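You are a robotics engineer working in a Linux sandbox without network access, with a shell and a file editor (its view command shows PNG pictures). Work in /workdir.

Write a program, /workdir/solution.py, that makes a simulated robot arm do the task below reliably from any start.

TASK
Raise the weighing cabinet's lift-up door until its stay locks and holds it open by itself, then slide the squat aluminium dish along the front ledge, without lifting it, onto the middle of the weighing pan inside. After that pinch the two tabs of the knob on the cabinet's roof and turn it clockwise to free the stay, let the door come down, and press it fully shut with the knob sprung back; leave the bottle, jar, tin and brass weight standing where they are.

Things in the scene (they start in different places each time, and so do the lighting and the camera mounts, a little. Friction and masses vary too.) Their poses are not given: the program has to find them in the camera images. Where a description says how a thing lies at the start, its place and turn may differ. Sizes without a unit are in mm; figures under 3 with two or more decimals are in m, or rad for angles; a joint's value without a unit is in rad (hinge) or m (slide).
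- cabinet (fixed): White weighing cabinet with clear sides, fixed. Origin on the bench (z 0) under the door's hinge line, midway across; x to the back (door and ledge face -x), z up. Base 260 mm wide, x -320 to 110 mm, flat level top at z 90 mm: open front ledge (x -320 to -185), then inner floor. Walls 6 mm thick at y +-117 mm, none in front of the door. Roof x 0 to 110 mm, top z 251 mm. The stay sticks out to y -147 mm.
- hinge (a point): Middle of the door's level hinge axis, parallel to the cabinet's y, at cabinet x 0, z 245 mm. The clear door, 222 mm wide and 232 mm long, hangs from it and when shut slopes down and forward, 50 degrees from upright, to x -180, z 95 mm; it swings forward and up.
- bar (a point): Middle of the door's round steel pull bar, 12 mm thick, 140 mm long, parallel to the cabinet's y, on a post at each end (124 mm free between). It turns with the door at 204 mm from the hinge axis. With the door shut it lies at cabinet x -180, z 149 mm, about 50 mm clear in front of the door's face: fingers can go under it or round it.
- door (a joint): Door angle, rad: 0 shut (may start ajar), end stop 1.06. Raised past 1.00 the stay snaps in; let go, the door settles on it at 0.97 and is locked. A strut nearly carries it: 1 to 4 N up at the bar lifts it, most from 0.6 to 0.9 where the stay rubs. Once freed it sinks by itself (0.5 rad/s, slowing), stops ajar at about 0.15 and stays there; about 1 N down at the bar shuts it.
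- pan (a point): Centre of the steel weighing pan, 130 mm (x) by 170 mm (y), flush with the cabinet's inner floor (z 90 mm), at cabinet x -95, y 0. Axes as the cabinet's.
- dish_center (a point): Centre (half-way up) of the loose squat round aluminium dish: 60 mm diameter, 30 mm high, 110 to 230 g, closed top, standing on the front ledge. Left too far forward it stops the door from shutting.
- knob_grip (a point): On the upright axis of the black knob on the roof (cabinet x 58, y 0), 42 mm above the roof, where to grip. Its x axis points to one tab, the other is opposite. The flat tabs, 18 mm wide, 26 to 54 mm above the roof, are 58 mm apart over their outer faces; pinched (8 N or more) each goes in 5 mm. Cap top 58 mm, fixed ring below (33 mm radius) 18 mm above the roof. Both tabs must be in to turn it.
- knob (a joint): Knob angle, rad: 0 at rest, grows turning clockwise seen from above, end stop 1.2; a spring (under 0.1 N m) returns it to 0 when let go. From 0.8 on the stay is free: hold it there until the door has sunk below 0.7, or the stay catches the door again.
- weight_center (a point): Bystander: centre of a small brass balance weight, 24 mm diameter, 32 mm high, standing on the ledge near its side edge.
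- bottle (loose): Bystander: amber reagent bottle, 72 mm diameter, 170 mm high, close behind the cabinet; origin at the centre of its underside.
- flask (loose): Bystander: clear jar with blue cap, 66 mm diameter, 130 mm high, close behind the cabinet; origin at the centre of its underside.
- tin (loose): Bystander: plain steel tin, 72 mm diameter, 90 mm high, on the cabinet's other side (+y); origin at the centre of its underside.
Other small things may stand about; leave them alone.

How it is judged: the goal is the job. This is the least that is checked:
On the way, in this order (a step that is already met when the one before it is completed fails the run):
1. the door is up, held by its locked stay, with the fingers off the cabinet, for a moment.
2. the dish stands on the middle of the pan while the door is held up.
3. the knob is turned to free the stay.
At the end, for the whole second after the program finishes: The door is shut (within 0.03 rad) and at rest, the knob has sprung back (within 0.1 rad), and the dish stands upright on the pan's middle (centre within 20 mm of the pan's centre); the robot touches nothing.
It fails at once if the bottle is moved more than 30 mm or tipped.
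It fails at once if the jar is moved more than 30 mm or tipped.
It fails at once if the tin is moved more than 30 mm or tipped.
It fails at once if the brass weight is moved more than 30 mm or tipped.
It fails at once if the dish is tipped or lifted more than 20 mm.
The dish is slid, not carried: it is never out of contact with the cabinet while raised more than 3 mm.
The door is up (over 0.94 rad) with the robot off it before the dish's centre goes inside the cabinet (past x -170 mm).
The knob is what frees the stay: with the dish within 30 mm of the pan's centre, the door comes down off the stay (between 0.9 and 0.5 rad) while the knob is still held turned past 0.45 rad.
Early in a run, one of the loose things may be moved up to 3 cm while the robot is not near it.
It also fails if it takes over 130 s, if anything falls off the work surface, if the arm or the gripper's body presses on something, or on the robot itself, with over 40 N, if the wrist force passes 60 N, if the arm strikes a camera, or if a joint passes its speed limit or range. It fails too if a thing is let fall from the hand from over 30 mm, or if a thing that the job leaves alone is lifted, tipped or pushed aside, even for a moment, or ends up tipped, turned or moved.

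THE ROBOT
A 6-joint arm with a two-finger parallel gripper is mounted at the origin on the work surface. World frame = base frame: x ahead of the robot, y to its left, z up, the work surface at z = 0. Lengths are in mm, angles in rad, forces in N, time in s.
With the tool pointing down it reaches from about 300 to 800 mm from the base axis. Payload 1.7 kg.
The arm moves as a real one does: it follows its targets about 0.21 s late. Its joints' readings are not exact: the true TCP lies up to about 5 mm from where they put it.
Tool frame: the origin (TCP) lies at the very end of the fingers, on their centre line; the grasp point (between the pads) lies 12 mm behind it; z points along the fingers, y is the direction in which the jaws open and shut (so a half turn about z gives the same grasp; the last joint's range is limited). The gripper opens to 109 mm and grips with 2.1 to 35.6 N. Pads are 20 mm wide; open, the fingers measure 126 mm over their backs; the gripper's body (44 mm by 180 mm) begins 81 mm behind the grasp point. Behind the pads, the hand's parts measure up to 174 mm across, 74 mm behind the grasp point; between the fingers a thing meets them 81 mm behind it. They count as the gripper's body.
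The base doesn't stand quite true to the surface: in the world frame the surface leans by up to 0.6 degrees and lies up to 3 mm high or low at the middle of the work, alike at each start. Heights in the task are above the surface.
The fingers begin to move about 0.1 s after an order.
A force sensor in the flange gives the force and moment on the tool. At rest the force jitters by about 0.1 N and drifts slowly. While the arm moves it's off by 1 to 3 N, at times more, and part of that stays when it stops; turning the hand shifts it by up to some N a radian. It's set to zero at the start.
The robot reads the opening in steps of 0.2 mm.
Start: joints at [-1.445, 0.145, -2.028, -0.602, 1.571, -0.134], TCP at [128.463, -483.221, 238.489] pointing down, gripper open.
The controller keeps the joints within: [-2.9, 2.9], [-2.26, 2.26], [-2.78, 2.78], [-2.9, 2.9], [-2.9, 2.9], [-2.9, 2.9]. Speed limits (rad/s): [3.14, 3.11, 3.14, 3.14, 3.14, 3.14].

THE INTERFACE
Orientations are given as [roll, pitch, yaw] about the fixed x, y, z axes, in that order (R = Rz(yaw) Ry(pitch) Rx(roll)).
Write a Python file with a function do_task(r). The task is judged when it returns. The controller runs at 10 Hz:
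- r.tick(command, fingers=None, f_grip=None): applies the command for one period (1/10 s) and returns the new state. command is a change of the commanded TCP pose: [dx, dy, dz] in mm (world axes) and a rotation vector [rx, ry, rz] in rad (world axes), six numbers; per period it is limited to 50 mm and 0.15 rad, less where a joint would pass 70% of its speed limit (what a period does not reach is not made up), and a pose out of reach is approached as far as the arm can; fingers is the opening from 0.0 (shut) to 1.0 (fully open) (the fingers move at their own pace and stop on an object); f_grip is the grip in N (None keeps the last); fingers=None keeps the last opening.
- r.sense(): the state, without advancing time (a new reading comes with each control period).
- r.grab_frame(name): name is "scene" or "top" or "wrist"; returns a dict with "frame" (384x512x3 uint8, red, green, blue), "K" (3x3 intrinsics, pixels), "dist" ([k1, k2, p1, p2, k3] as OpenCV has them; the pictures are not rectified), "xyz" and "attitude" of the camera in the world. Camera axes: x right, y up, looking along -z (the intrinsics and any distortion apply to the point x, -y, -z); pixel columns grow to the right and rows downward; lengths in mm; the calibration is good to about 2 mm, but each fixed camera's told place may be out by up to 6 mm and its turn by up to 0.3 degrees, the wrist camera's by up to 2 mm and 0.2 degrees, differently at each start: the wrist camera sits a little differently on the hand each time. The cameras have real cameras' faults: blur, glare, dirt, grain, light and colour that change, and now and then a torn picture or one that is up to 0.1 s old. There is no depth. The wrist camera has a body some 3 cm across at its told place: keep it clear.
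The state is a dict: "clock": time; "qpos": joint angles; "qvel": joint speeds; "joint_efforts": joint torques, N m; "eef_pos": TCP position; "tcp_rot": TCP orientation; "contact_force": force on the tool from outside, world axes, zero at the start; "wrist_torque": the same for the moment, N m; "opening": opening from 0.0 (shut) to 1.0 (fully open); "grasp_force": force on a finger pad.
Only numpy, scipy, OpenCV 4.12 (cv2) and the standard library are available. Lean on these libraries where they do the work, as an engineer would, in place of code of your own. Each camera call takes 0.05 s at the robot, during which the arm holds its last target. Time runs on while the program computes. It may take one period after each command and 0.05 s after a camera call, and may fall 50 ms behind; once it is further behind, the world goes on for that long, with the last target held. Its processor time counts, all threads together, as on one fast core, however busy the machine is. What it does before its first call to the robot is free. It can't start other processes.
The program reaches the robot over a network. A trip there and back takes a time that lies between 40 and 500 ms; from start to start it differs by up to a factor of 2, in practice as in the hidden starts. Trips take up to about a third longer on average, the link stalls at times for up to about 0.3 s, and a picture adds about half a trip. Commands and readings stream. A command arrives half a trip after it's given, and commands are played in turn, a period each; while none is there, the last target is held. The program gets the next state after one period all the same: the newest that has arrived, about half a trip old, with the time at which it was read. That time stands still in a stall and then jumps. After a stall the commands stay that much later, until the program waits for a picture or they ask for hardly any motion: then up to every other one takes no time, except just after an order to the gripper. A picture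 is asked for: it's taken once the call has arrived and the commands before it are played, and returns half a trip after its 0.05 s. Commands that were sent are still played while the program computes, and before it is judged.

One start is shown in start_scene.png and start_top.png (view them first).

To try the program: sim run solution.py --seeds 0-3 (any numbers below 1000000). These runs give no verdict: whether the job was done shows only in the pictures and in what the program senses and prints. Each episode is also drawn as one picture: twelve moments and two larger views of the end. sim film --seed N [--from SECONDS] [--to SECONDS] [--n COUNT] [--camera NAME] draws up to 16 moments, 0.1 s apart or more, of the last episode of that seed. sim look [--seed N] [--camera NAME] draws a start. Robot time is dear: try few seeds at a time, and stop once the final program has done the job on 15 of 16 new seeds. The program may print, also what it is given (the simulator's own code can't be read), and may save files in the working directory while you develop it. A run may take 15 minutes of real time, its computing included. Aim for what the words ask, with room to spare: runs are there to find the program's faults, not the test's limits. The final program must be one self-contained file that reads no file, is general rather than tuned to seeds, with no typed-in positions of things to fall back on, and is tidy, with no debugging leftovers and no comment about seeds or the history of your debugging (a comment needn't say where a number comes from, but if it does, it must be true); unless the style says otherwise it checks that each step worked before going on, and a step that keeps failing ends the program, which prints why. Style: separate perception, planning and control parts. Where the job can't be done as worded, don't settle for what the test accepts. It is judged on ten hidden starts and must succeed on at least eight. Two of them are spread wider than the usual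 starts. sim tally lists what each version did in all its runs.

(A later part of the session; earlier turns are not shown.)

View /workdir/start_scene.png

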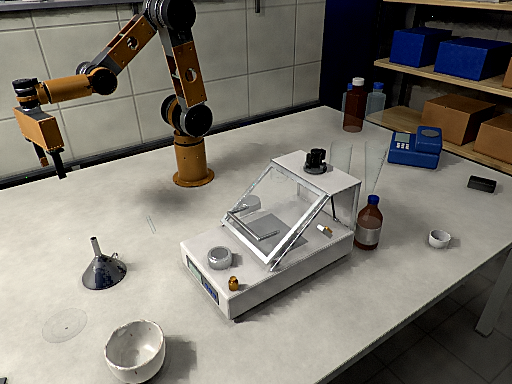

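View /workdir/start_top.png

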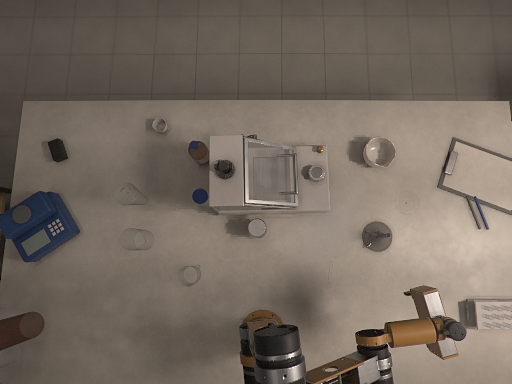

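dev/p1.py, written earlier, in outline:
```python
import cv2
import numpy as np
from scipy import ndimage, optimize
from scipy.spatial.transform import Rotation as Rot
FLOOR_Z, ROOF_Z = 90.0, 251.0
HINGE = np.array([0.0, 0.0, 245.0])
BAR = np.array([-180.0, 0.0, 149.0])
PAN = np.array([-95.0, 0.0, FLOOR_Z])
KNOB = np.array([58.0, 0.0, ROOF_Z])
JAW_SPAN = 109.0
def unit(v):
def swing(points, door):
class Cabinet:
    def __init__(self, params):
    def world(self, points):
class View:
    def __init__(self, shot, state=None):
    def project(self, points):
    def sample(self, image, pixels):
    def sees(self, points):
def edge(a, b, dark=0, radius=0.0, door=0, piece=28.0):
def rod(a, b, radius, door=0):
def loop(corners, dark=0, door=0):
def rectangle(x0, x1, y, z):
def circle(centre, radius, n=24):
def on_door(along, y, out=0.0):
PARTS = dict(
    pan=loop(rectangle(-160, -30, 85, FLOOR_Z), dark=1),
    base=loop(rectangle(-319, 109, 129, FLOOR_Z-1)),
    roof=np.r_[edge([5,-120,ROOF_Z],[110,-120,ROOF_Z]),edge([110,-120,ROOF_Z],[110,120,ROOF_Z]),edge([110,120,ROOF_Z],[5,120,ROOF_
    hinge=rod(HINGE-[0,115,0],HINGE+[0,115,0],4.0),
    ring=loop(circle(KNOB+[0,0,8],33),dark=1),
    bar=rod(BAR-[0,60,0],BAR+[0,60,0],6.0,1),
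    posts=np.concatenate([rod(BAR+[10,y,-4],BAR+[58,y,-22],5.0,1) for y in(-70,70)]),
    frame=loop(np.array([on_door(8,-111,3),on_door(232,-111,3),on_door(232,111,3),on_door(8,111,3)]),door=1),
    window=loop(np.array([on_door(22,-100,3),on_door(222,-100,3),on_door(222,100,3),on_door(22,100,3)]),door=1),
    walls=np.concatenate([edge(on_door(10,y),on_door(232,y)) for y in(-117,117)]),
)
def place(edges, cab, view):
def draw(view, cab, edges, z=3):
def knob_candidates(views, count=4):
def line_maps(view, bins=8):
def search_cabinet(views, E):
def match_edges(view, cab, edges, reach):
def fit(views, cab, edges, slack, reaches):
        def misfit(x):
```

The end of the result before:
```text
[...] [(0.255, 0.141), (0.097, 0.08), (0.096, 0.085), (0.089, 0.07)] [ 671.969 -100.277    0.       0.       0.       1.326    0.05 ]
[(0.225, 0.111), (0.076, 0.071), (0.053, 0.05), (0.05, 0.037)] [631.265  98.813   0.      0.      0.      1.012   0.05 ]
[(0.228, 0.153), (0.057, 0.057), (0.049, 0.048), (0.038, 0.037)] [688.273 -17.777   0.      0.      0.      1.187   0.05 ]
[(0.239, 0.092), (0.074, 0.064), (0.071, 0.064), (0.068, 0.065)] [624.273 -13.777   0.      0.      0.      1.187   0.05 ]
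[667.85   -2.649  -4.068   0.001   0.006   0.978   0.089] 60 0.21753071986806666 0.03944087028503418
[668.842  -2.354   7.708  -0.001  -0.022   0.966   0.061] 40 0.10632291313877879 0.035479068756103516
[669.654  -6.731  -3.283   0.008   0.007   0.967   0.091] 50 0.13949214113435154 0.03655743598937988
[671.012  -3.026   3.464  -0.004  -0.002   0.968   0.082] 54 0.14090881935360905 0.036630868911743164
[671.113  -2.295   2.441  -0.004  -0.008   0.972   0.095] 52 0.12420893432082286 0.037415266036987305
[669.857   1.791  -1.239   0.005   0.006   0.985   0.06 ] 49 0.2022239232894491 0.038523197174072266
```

```bash
cd /workdir; cat > dev/rec.py <<'E'

# ---- development recorder ----
import pickle as _pickle, os as _os
class _Rec:
    def __init__(s, r): s.r, s.log, s.fr = r, [], []
    def tick(s, c, fingers=None, f_grip=None):
        st = s.r.tick(c, fingers=fingers, f_grip=f_grip); s.log.append(dict(st, cmd=np.array(c), fingers=fingers)); return st
    def sense(s): return s.r.sense()
    def grab_frame(s, n):
        f = s.r.grab_frame(n); s.fr.append(dict(f, name=n, state=s.r.sense(), tick=len(s.log))); return f
_task = do_task
def do_task(r):
    rec = _Rec(r)
    try: _task(rec)
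    finally:
        name = 'data/run_%04d.pkl' % (int(rec.fr[0]['frame'].astype(np.int64).sum()) % 10000)
        _pickle.dump((rec.log, rec.fr), open(name, 'wb')); print('saved', name)
E
cat > dev/c1.py <<'E'
np.set_printoptions(precision=3,suppress=True,linewidth=150)
def hand_rotation(yaw, tilt):
    return Rot.from_euler("xyz", [np.pi, -tilt, yaw])
class Arm:
    def __init__(self, r):
        self.r=r; self.state=s=r.sense()
        self.pose=np.r_[s['eef_pos'],s['tcp_rot'][2],0.0]
        self.rot=Rot.from_euler('xyz',s['tcp_rot'])
    def step(self,pose,**jaws):
        rot=hand_rotation(*pose[3:])
        self.state=self.r.tick(np.r_[pose[:3]-self.pose[:3],(rot*self.rot.inv()).as_rotvec()],**jaws)
        self.pose,self.rot=np.array(pose,float),rot
    def hold(self,t,**jaws):
        for _ in range(round(t*10)): self.step(self.pose,**jaws)
    def move(self,pose,speed=200,turn=.8,settle=True):
        a=self.pose; d=np.array(pose)-a
        n=int(15*max(np.linalg.norm(d[:3])/speed,np.linalg.norm(d[3:])/turn))+3
        for u in (1-np.cos(np.linspace(0,np.pi,n+1)[1:]))/2: self.step(a+u*d)
        if settle:self.hold(.7)
    def look(self,name='wrist'):
        f=self.r.grab_frame(name); self.state=self.r.sense()
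        return View(f,self.state if name=='wrist' else None)
def do_task(r):
    arm=Arm(r)
    V=[arm.look('top'),arm.look('scene')]
    o=search_cabinet(V,np.concatenate([PARTS[k] for k in('pan','base','roof','hinge','walls')]));cab=o[0][2];print(o[0][:2],cab.params)
    at=lambda p,yaw=-np.pi/2,tilt=0:np.r_[cab.world(p),cab.yaw+yaw,tilt]
    arm.move(arm.pose+[0,0,150,0,0],settle=False)
    W=[]
    for p in ([-170,55,420],[-50,55,400]):
        arm.move(at(p)); W.append(arm.look())
    E=np.concatenate([PARTS[k] for k in('pan','base','hinge','bar','ring')])
    cab,e=fit(W,cab,E,[10,10,4,.008,.008,.05,.1],(10,6,4,2.5,1.5));print(cab.params,len(e),np.median(abs(e)))
    for p in ([78,69,345],[58,0,345],[-180,30,330],[-180,0,250]):
        arm.move(at(p)); W.append(arm.look())
    cab,e=fit(W[:2]+W[-2:],cab,E,[10,10,4,.008,.008,.05,.1],(4,2.5,1.5));print(cab.params,len(e),np.median(abs(e)))
    if np.median(abs(e))>.5: return
    def show(t): print(t,round(arm.state['clock'],1),(arm.state['contact_force']-f0)@cab.axes,(arm.state['eef_pos']-arm.pose[:3])@cab.axes,round(arm.state['opening']*109,1),round(arm.state['grasp_force'],1))
    arm.hold(.3,fingers=36/109,f_grip=12)
    grip=lambda d:at(swing(BAR,d)-[0,0,16])
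    arm.move(grip(cab.door),speed=80);arm.look();f0=arm.state['contact_force'];show('at')
    arm.hold(1.5,fingers=0);show('gripped')
    for d in np.r_[np.arange(cab.door,1.0,.02),np.arange(1.0,1.075,.005)]:
        arm.step(grip(d));show('%.3f'%d)
        if np.linalg.norm(arm.state['contact_force']-f0)>28: break
    arm.hold(.8);show('top');arm.look('scene');arm.look()
    arm.hold(1.5,fingers=.5);show('open')
    arm.move(arm.pose+[0,0,70,0,0,]);arm.hold(.8,fingers=1);arm.look();arm.look('scene');show('off')
    arm.move(at([-310,0,400],0,.5));arm.look()
    arm.move(at([-330,0,200],0,.7));arm.look();arm.look('scene');print(arm.state['qpos'])
E
cat dev/p1.py dev/c1.py dev/rec.py > dev/ex2.py; sim run dev/ex2.py --seeds 1
```

```text
seed 1: ran (48.83 s, 0.47 s of it while the program computed)
  peaks (forces smoothed over 0.04 s; joint_speed as a share of its limit): {'wrist_N': 18.11, 'joint_speed': 0.3}
  printed:
    (np.float32(0.31942517), np.float32(0.15457545)) [558.     38.      0.      0.      0.      1.571   0.05 ]
    [561.52   37.344   0.657  -0.004   0.002   1.572   0.068] 162 0.24338323266825468
    [561.221  37.657   1.462  -0.003  -0.001   1.571   0.066] 247 0.2856661636976705
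    at 24.6 [0. 0. 0.] [-0.493 -0.051  0.848] 36.1 0.0
    gripped 26.1 [-8.519 -3.893 -3.858] [-3.37   0.029  1.244] 11.7 12.0
    0.066 26.2 [-8.511 -4.056 -3.87 ] [-3.425  0.021  1.281] 11.7 12.0
    0.086 26.3 [-8.497 -4.138 -3.8  ] [-1.719  0.02  -2.481] 11.7 12.0
    0.106 26.4 [-8.505 -3.917 -3.877] [-0.167  0.028 -6.263] 11.7 12.0
    0.126 26.5 [-8.614 -3.742 -3.98 ] [  1.33    0.032 -10.059] 11.7 12.0
    0.146 26.6 [-8.369 -3.914 -3.827] [  2.738   0.033 -13.868] 11.7 12.0
    0.166 26.7 [-8.394 -3.924 -3.925] [  4.069   0.03  -17.738] 11.7 12.0
    0.186 26.8 [ -6.741 -10.374  -3.754] [  5.41    0.106 -21.68 ] 11.7 12.0
    0.206 26.9 [ -5.36  -10.164  -2.859] [  6.245   0.123 -24.721] 11.7 12.0
    0.226 27.0 [-4.807 -9.153 -3.13 ] [  5.754   0.135 -24.504] 11.7 12.0
    0.246 27.1 [-5.812 -8.667 -2.959] [  5.512   0.129 -25.038] 11.7 12.0
    0.266 27.2 [-4.537 -8.597 -3.06 ] [  5.044   0.152 -24.966] 11.7 12.0
    0.286 27.3 [-4.581 -8.44  -3.115] [  4.689   0.163 -25.161] 11.7 12.0
    0.306 27.4 [-3.983 -7.766 -3.218] [  4.334   0.169 -25.379] 11.7 12.0
    0.326 27.5 [-3.992 -7.918 -2.52 ] [  3.98    0.167 -25.565] 11.7 12.0
    0.346 27.6 [-3.759 -7.739 -3.101] [  3.575   0.168 -25.733] 11.7 12.0
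    0.366 27.7 [-3.496 -6.995 -2.962] [  3.182   0.164 -25.874] 11.7 12.0
    0.386 27.8 [-3.082 -7.145 -2.224] [  2.783   0.184 -26.05 ] 11.7 12.0
    0.406 27.9 [-2.861 -6.803 -2.355] [  2.369   0.196 -26.18 ] 11.7 12.0
    0.426 28.0 [-2.47  -6.793 -2.399] [  1.986   0.208 -26.669] 11.7 12.0
    0.446 28.1 [-2.198 -7.098 -2.   ] [  1.512   0.208 -26.457] 11.7 12.0
    0.466 28.2 [-2.459 -6.849 -2.119] [  1.104   0.207 -26.902] 11.7 12.0
    0.486 28.3 [-3.116 -6.606 -2.438] [  0.58    0.216 -26.674] 11.7 12.0
    0.506 28.4 [-3.311 -5.416 -2.101] [  0.159   0.223 -27.084] 11.7 12.0
    0.526 28.5 [-2.569 -5.779 -1.626] [ -0.328   0.222 -26.827] 11.7 12.0
    0.546 28.6 [-2.896 -5.029 -2.641] [ -0.765   0.232 -27.255] 11.7 12.0
    0.566 28.7 [-2.393 -4.625 -2.133] [ -1.251   0.261 -27.018] 11.7 12.0
    0.586 28.8 [-2.148 -4.875 -2.22 ] [ -1.76    0.249 -27.037] 11.7 12.0
    0.606 28.9 [-2.574 -4.18  -1.887] [ -2.245   0.265 -27.425] 11.7 12.0
    0.626 29.0 [-2.574 -4.624 -1.677] [ -2.759   0.256 -28.786] 11.7 12.0
    0.646 29.1 [-1.564 -5.522 -2.582] [ -3.252   0.281 -27.45 ] 11.7 12.0
    0.666 29.2 [-0.759 -3.739 -2.539] [ -3.743   0.301 -26.746] 11.7 12.0
    0.686 29.3 [-0.478 -3.855 -2.478] [ -4.225   0.305 -26.468] 11.7 12.0
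    0.706 29.4 [ 3.311 -5.18  -2.617] [ -4.652   0.346 -25.481] 11.7 12.0
    0.726 29.5 [ 5.054 -6.805 -3.118] [ -5.104   0.369 -25.446] 11.7 12.0
    0.746 29.6 [ 5.015 -6.868 -3.037] [ -5.613   0.388 -25.854] 11.7 12.0
    0.766 29.7 [ 5.34  -6.539 -3.379] [ -6.093   0.424 -25.886] 11.7 12.0
    0.786 29.8 [ 4.874 -6.349 -4.156] [ -6.609   0.412 -26.168] 11.7 12.0
    0.806 29.9 [ 4.931 -6.443 -3.169] [ -6.941   0.417 -25.481] 11.7 12.0
    0.826 30.0 [ 4.881 -6.723 -3.947] [ -7.572   0.441 -26.089] 11.7 12.0
    0.846 30.1 [ 5.336 -6.311 -4.177] [ -7.866   0.455 -25.399] 11.7 12.0
    0.866 30.2 [ 5.256 -6.255 -3.796] [ -8.403   0.461 -25.64 ] 11.7 12.0
    0.886 30.3 [ 5.22  -5.938 -3.806] [ -8.949   0.493 -25.912] 11.7 12.0
    0.906 30.4 [ 4.968 -7.087 -4.152] [ -9.277   0.489 -25.508] 11.7 12.0
    0.926 30.5 [ 4.716 -5.588 -3.955] [ -9.711   0.49  -25.416] 11.7 12.0
    0.946 30.6 [ 4.454 -5.82  -3.823] [-10.155   0.52  -25.331] 11.7 12.0
    0.966 30.7 [ 4.793 -5.003 -4.255] [-10.821   0.534 -25.854] 11.7 12.0
    0.986 30.8 [ 4.352 -5.632 -4.87 ] [-11.023   0.528 -25.096] 11.7 12.0
    1.000 30.9 [ 4.92  -5.588 -4.417] [-10.882   0.541 -24.013] 11.7 12.0
    1.005 31.0 [ 4.859 -4.876 -5.024] [ -9.623   0.563 -20.953] 11.7 12.0
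    1.010 31.1 [ 4.583 -5.225 -5.02 ] [ -8.544   0.579 -18.521] 11.7 12.0
    1.015 31.2 [ 5.219 -4.635 -4.436] [ -7.445   0.572 -16.119] 11.7 12.0
    1.020 31.3 [ 5.319 -4.758 -4.582] [ -6.419   0.592 -14.068] 11.7 12.0
    1.025 31.4 [ 5.516 -4.005 -4.044] [ -4.954   0.587 -11.325] 11.7 12.0
    1.030 31.5 [ 5.406 -4.095 -5.009] [ -4.444   0.599 -10.298] 11.7 12.0
    1.035 31.6 [ 5.369 -4.657 -5.581] [-4.046  0.614 -9.652] 11.7 12.0
    1.040 31.7 [ 5.266 -3.908 -4.885] [-4.008  0.616 -9.548] 11.7 12.0
    1.045 31.8 [ 5.669 -4.327 -5.121] [-4.024  0.628 -9.513] 11.7 12.0
    1.050 31.9 [ 5.568 -4.614 -5.822] [-4.17   0.631 -9.721] 11.7 12.0
    1.055 32.0 [ 5.616 -4.459 -5.49 ] [-4.122  0.641 -9.686] 11.7 12.0
    1.060 32.1 [ 5.34  -4.362 -5.542] [-4.079  0.649 -9.553] 11.7 12.0
    1.065 32.2 [ 5.045 -4.167 -5.257] [-4.108  0.651 -9.548] 11.7 12.0
    1.070 32.3 [ 5.315 -4.037 -5.384] [-4.175  0.652 -9.589] 11.7 12.0
    top 33.1 [ 5.445 -3.959 -5.671] [-1.052  0.666 -4.843] 11.7 12.0
    open 35.7 [ 0.064  0.397 -0.025] [-0.474 -0.062  0.828] 54.5 0.0
    off 39.2 [ 0.264  0.084 -0.495] [-0.453 -0.07   0.775] 109.0 0.0
    [-0.757  0.754 -1.017  0.325  2.059 -2.462]
    saved data/run_4579.pkl
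seed 1 drawn, picture: /workdir/pics/film_2_1.png
1 run
```

```bash
cd /workdir; cat > dev/sheet.py <<'E'
import cv2,numpy as np,pickle,sys
log,fr=pickle.load(open(sys.argv[1],'rb'))
I=[]
for i,f in enumerate(fr):
    im=f['frame'][...,::-1].copy();cv2.putText(im,f"{i} {f['state']['clock']:.1f}",(5,20),0,.6,(0,0,255),2);I.append(im)
I=I[int(sys.argv[2]) if len(sys.argv)>2 else 0:]
while len(I)%4:I.append(I[0]*0)
cv2.imwrite('a.png',np.vstack([np.hstack(I[i:i+4]) for i in range(0,len(I),4)]))
E
python3 dev/sheet.py data/run_4579.pkl 1
```

View /workdir/a.png

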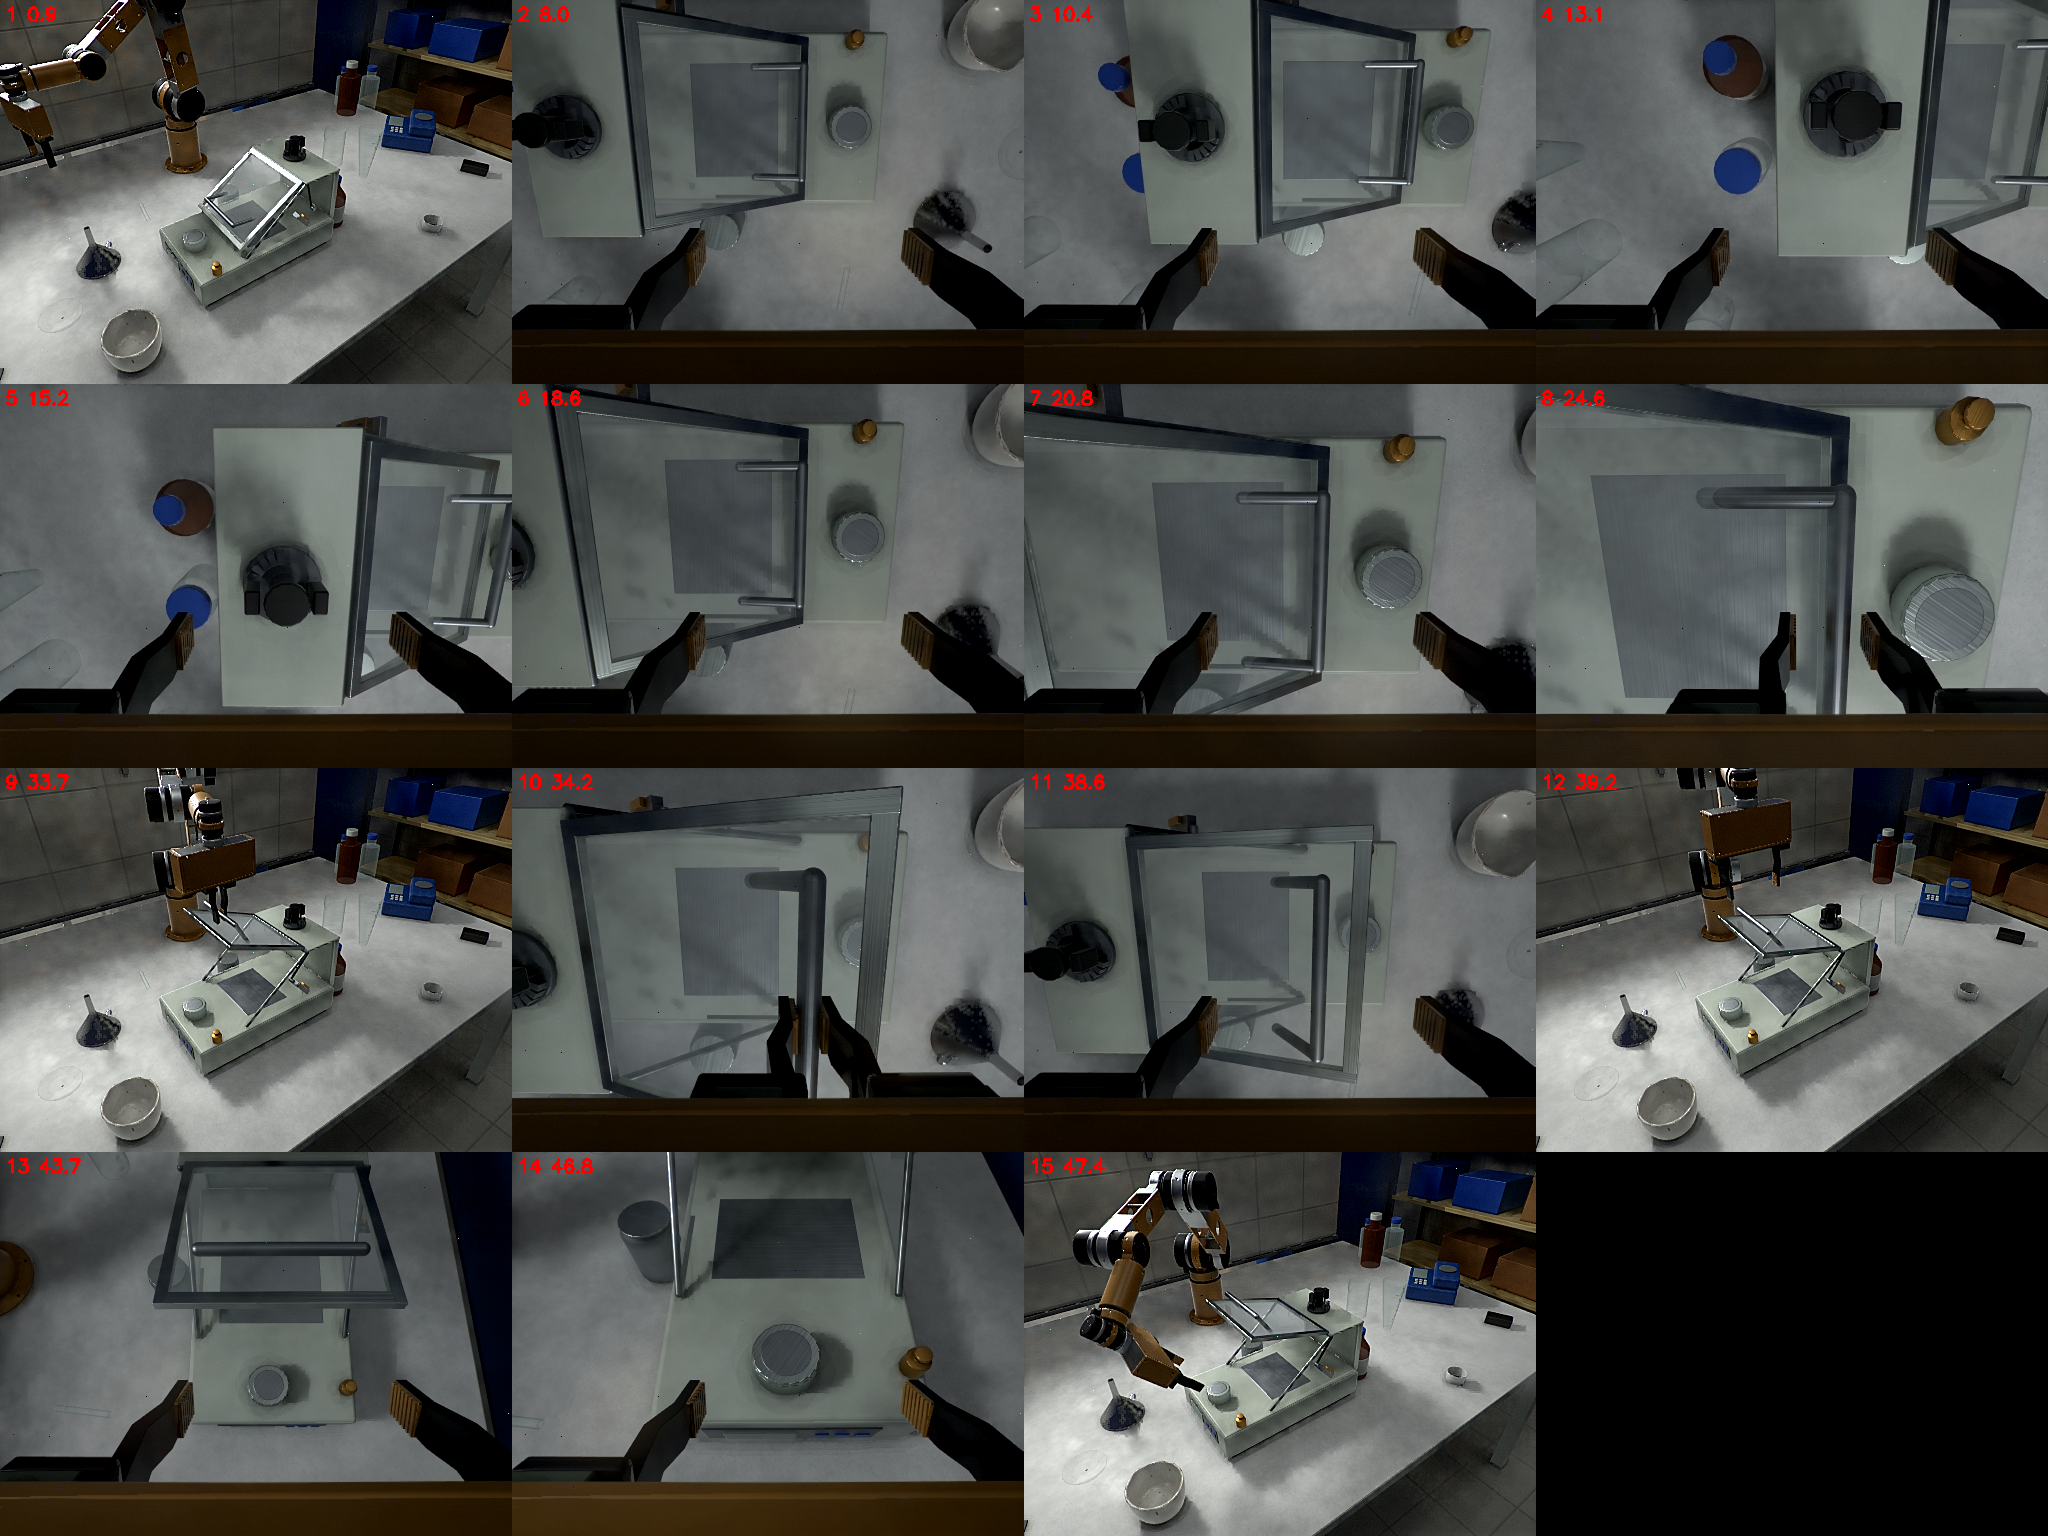

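```bash
cd /workdir; cat > dev/t3.py <<'E'
import sys;sys.path.insert(0,'dev')
from p1 import *
import pickle,time
np.set_printoptions(precision=3,suppress=True,linewidth=150)
log,fr=pickle.load(open('data/run_4579.pkl','rb'))
E=np.concatenate([PARTS[k] for k in('pan','base','bar','ring','roof')])
A=np.concatenate([PARTS[k] for k in PARTS if k!='walls'])
I=[]
for i in(2,3,4,5,6,7,8,10,11,13,14):
    cab=Cabinet([561.2,37.6,1,0,0,1.571,0.066 if i<9 else 1.05 if i==10 else .97])
    v=View(fr[i],fr[i]['state']);v.rgb=np.clip(v.rgb*1.9,0,255).astype(np.uint8)
    c,e=fit([v],cab,E,[10,10,4,.008,.008,.05,.1],(6,4,2.5,1.5));print(i,c.params,len(e),np.median(abs(e)))
    if i in(3,6,11,13):I.append(draw(v,c,A,3)[:900,150:1150] if i!=13 else draw(v,c,A,3)[:900,300:1300])
cv2.imwrite('a.png',np.vstack([np.hstack(I[:2]),np.hstack(I[2:])]))
I=[cv2.resize(np.clip(fr[i]['frame'][y:y+140,x:x+140,::-1]*3.,0,255).astype(np.uint8),None,fx=5,fy=5,interpolation=cv2.INTER_CUBIC) for i,x,y in((3,95,60),(4,245,45),(5,215,140))]
cv2.imwrite('b.png',np.hstack(I))
E
python3 dev/t3.py
```

View /workdir/a.png

View /workdir/b.png

```text
2 [561.394  37.54    2.206  -0.002  -0.003   1.573   0.107] 80 0.11428812181994702
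3 [561.918  37.346   0.124  -0.008   0.002   1.569   0.068] 87 0.22988966836870525
4 [561.463  35.727   0.231  -0.008   0.01    1.573   0.066] 49 0.12272008508881746
5 [560.322  39.066   6.105   0.001   0.001   1.575   0.071] 50 0.1849162240857961
6 [559.195  36.05   -3.83    0.002   0.005   1.569   0.11 ] 63 0.2244746210808731
7 [560.648  37.973   3.129   0.     -0.009   1.572   0.035] 43 0.20560952820451403
8 [560.806  37.978   2.714  -0.002  -0.006   1.57    0.08 ] 25 0.1323512752818006
10 [560.096  37.391   0.608   0.006   0.      1.572   1.073] 47 0.22297273387295727
11 [561.027  37.948   2.708  -0.     -0.014   1.571   1.04 ] 80 0.3612093186146996
13 [558.986  32.386   0.138   0.001   0.01    1.574   0.973] 61 0.13421835432117438
14 [560.332  35.932  -1.825  -0.005   0.004   1.572   0.97 ] 46 0.15395122744033984
```

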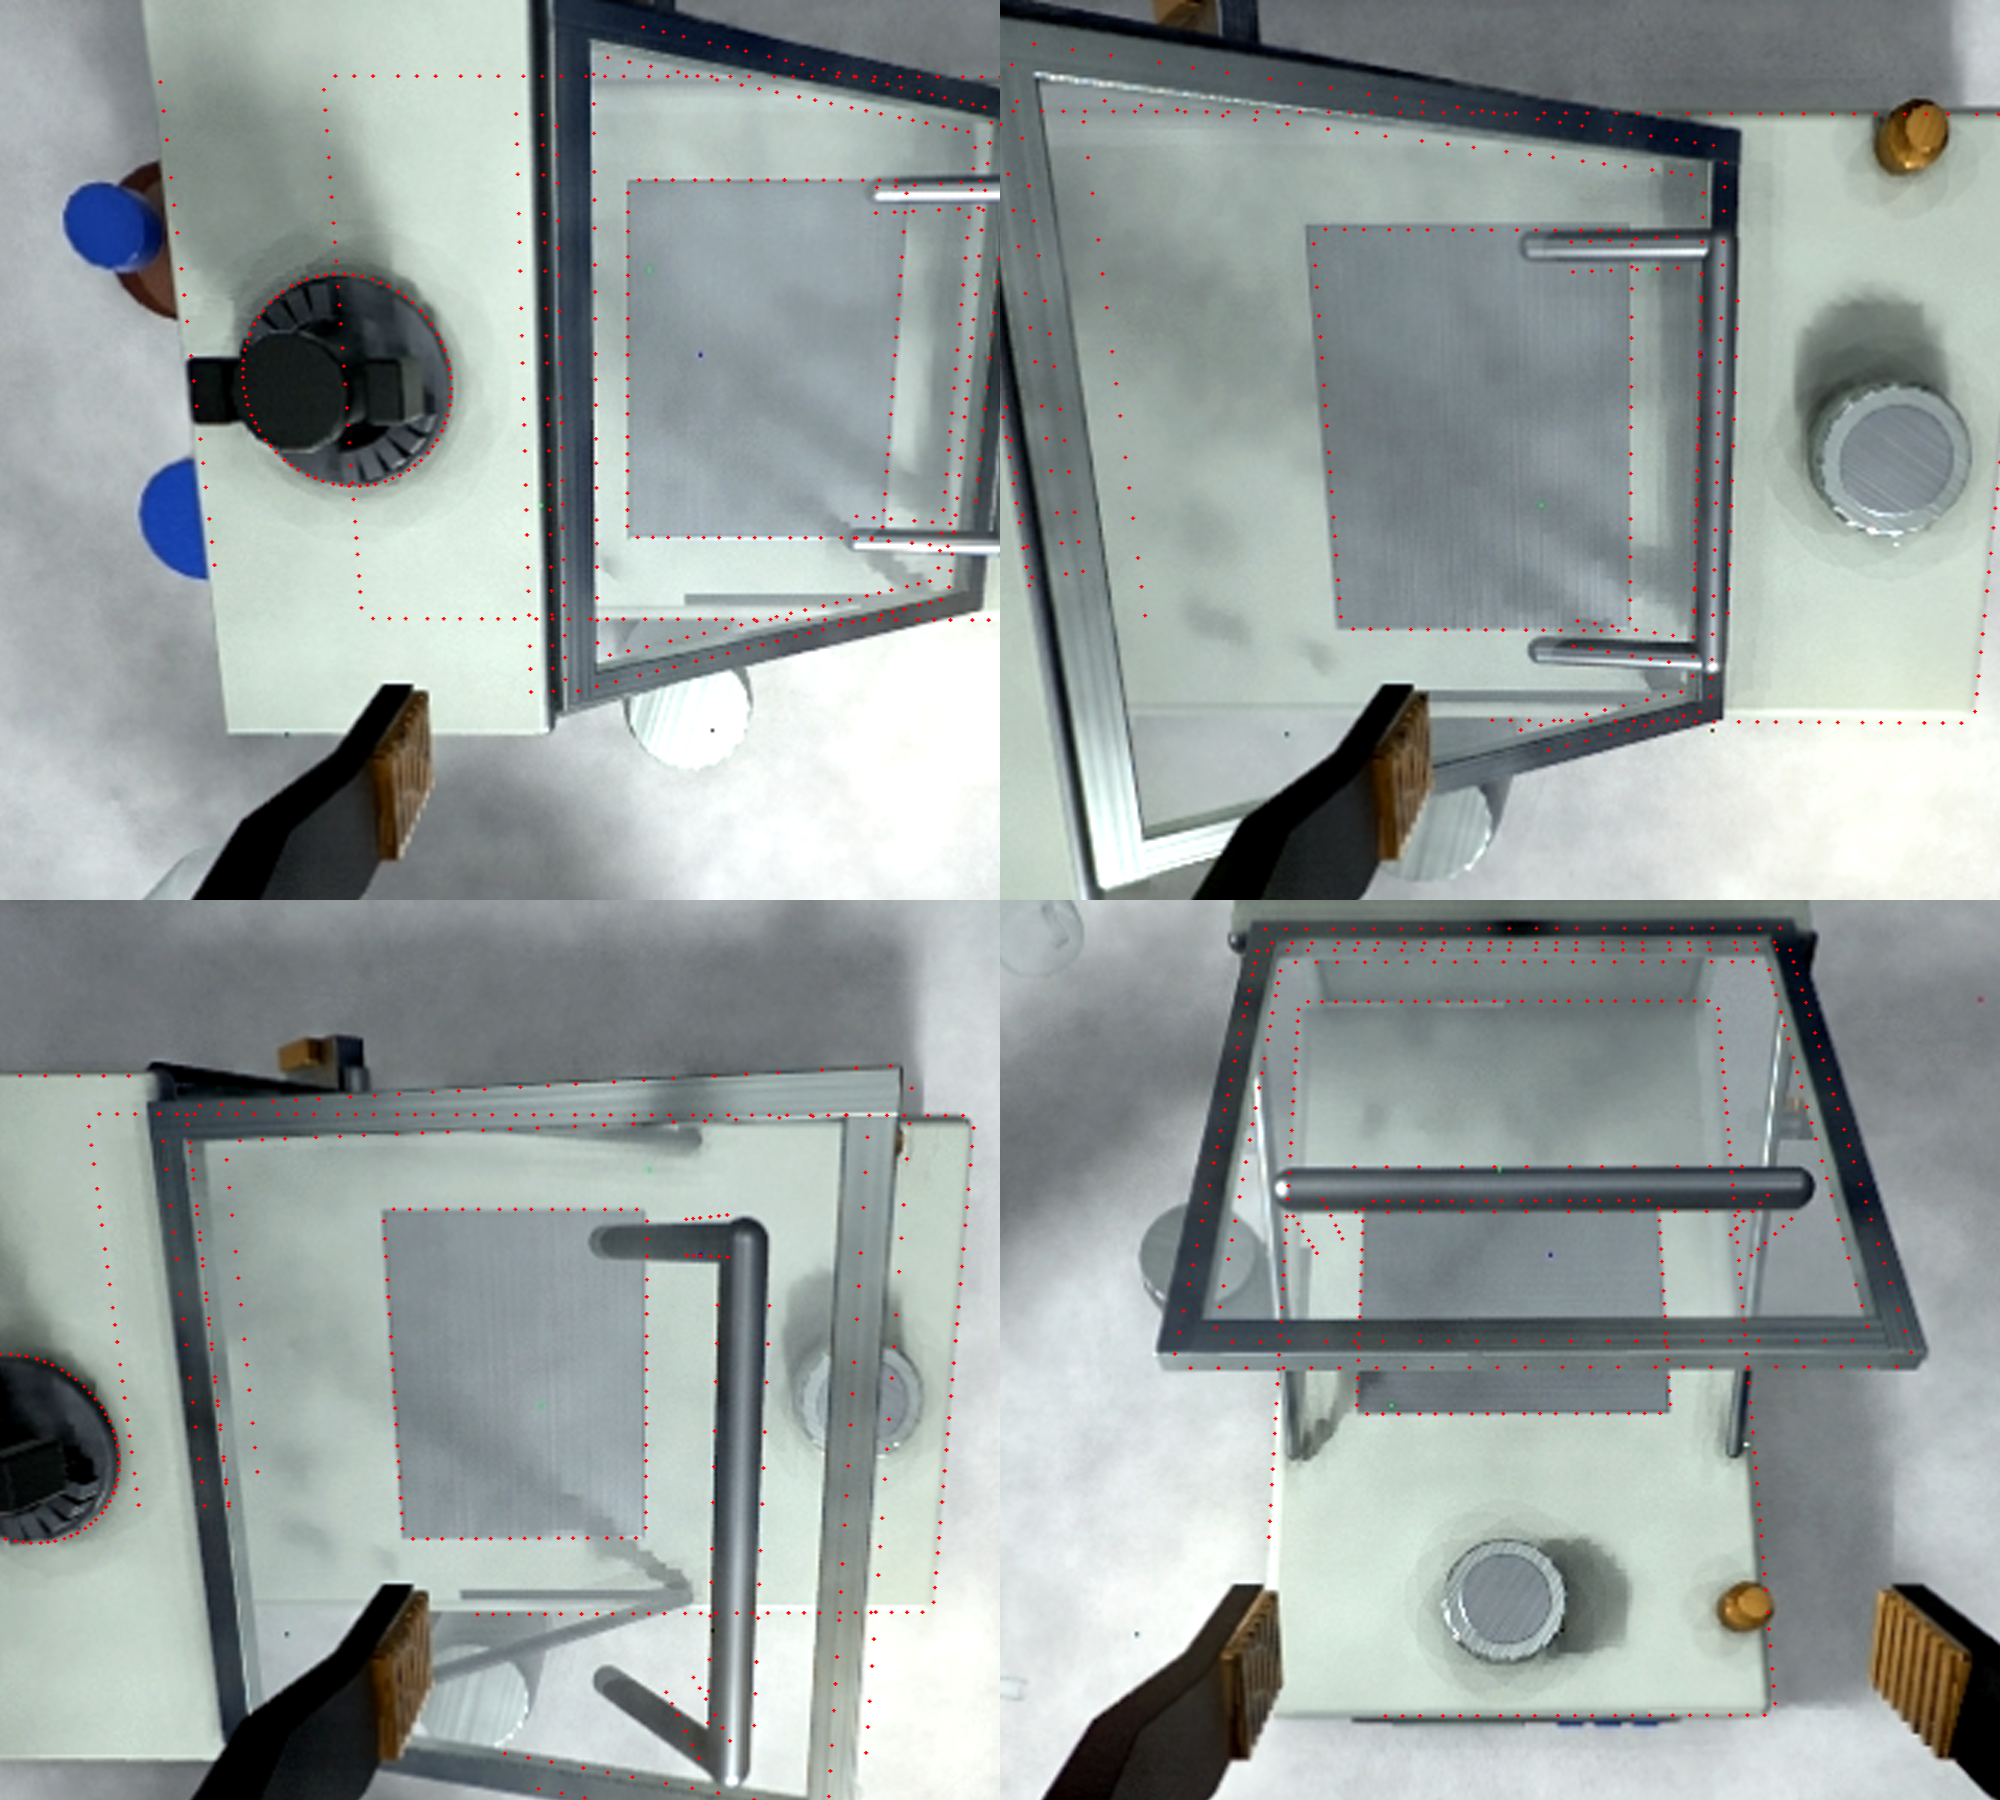

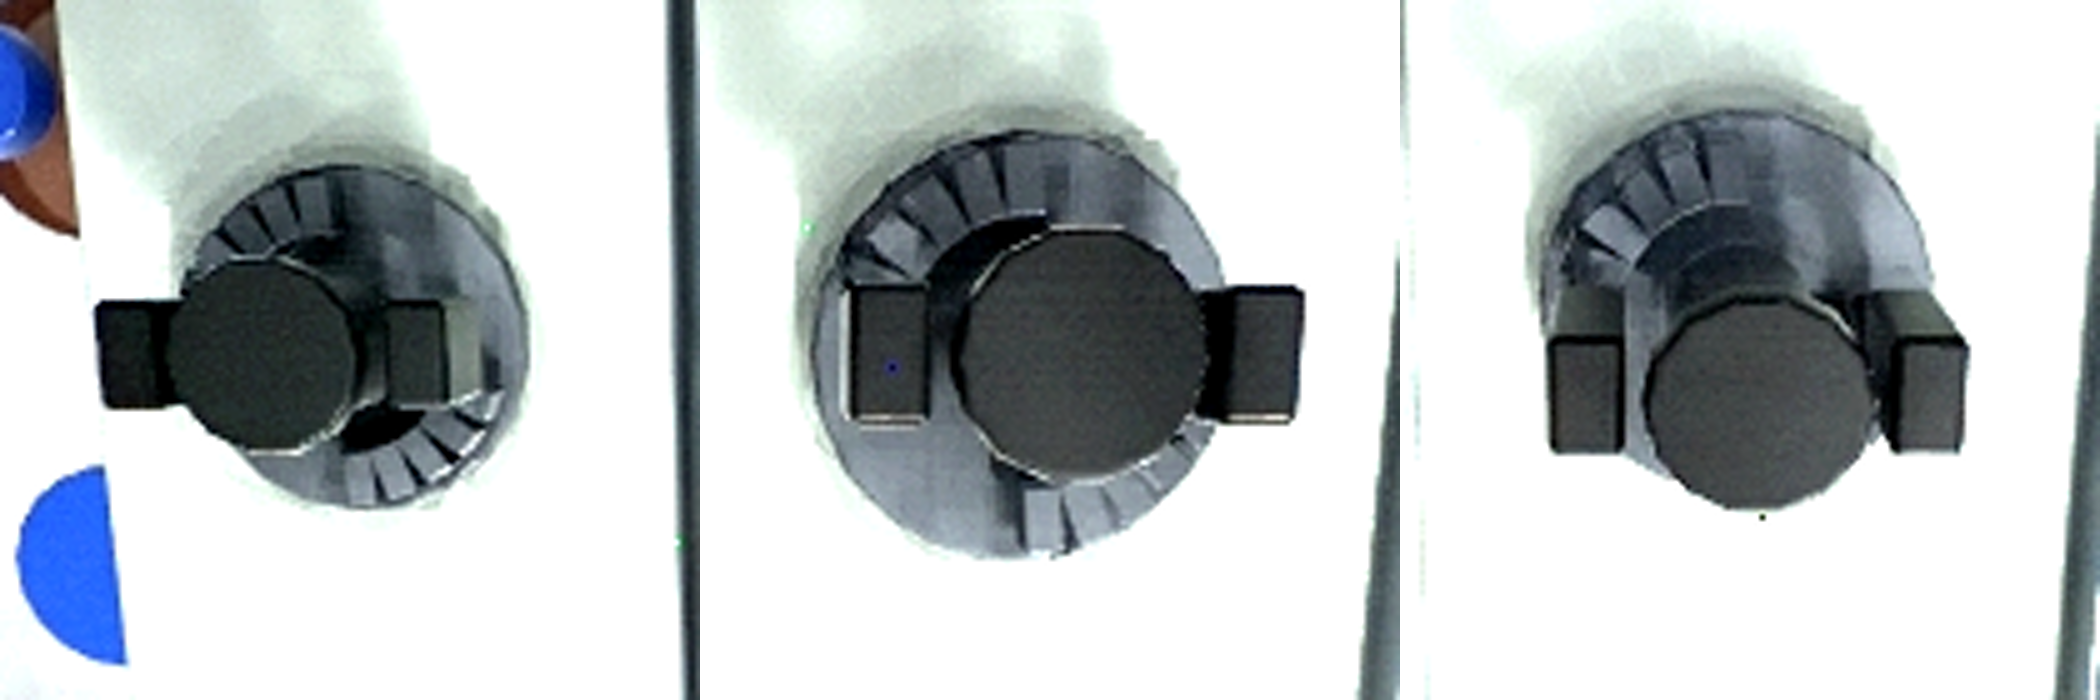

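```bash
cd /workdir; cat > dev/t4.py <<'E'
import sys;sys.path.insert(0,'dev')
from p1 import *
import pickle,time
np.set_printoptions(precision=3,suppress=True,linewidth=150)
log,fr=pickle.load(open('data/run_4579.pkl','rb'))
E=np.concatenate([PARTS[k] for k in('pan','bar','ring','roof')])
def onplane(v,c,p,out):
    def f(x): return v.project(c.world(swing(on_door(x[0],x[1],out),c.door)))-((np.array(p)+.5)/3-.5)
    return optimize.least_squares(f,[100,0]).x
for i,pts in((11,[(1050,167),(993,218),(336,238),(300,202)]),(13,[(460,452),(1225,452),(503,419),(1174,419),(578,38),(1070,35),(552,22),(1095,20)])):
    cab=Cabinet([561.2,37.6 if i==11 else 34,1,0,0,1.571,.97])
    v=View(fr[i],fr[i]['state'])
    c,e=fit([v],cab,E,[10,10,4,.008,.008,.05,.0001],(6,4,2.5,1.5));print(i,c.params,len(e),np.median(abs(e)))
    for p in pts:print(p,[onplane(v,c,p,o) for o in(0,4,8)])
I=[cv2.resize(np.clip(fr[i]['frame'][y:y+h,x:x+w,::-1]*g,0,255).astype(np.uint8),None,fx=5,fy=5,interpolation=cv2.INTER_CUBIC) for i,x,y,w,h,g in((12,140,110,200,200,1.2),(1,150,110,200,200,1.2))]
cv2.imwrite('b.png',np.hstack(I))
E
python3 dev/t4.py
```

View /workdir/b.png

```text
11 [560.959  36.714   1.943   0.001   0.007   1.572   0.97 ] 47 0.13788176064625918
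(1050, 167) [array([ 232.563, -112.208]), array([ 232.634, -111.55 ]), array([ 232.705, -110.891])]
(993, 218) [array([ 218.671, -100.194]), array([218.945, -99.711]), array([219.218, -99.227])]
(336, 238) [array([   8.487, -101.47 ]), array([  11.822, -100.968]), array([  15.157, -100.466])]
(300, 202) [array([  -4.034, -112.996]), array([  -0.517, -112.326]), array([   3.   , -111.656])]
13 [559.336  32.678  -0.261  -0.002   0.011   1.573   0.97 ] 22 0.06037668304983998
(460, 452) [array([223.86 , 116.417]), array([227.053, 114.708]), array([230.245, 112.999])]
(1225, 452) [array([ 224.436, -117.976]), array([ 227.618, -115.586]), array([ 230.8  , -113.196])]
(503, 419) [array([210.754, 105.149]), array([214.176, 103.637]), array([217.598, 102.125])]
(1174, 419) [array([ 211.298, -105.195]), array([ 214.71 , -103.028]), array([ 218.122, -100.861])]
(578, 38) [array([ -0.793, 104.204]), array([  6.329, 102.709]), array([ 13.45 , 101.213])]
(1070, 35) [array([  -2.081, -106.464]), array([   5.063, -104.275]), array([  12.207, -102.085])]
(552, 22) [array([-13.156, 116.83 ]), array([ -5.818, 115.114]), array([  1.52 , 113.398])]
(1095, 20) [array([ -13.585, -119.144]), array([  -6.239, -116.734]), array([   1.106, -114.323])]
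```

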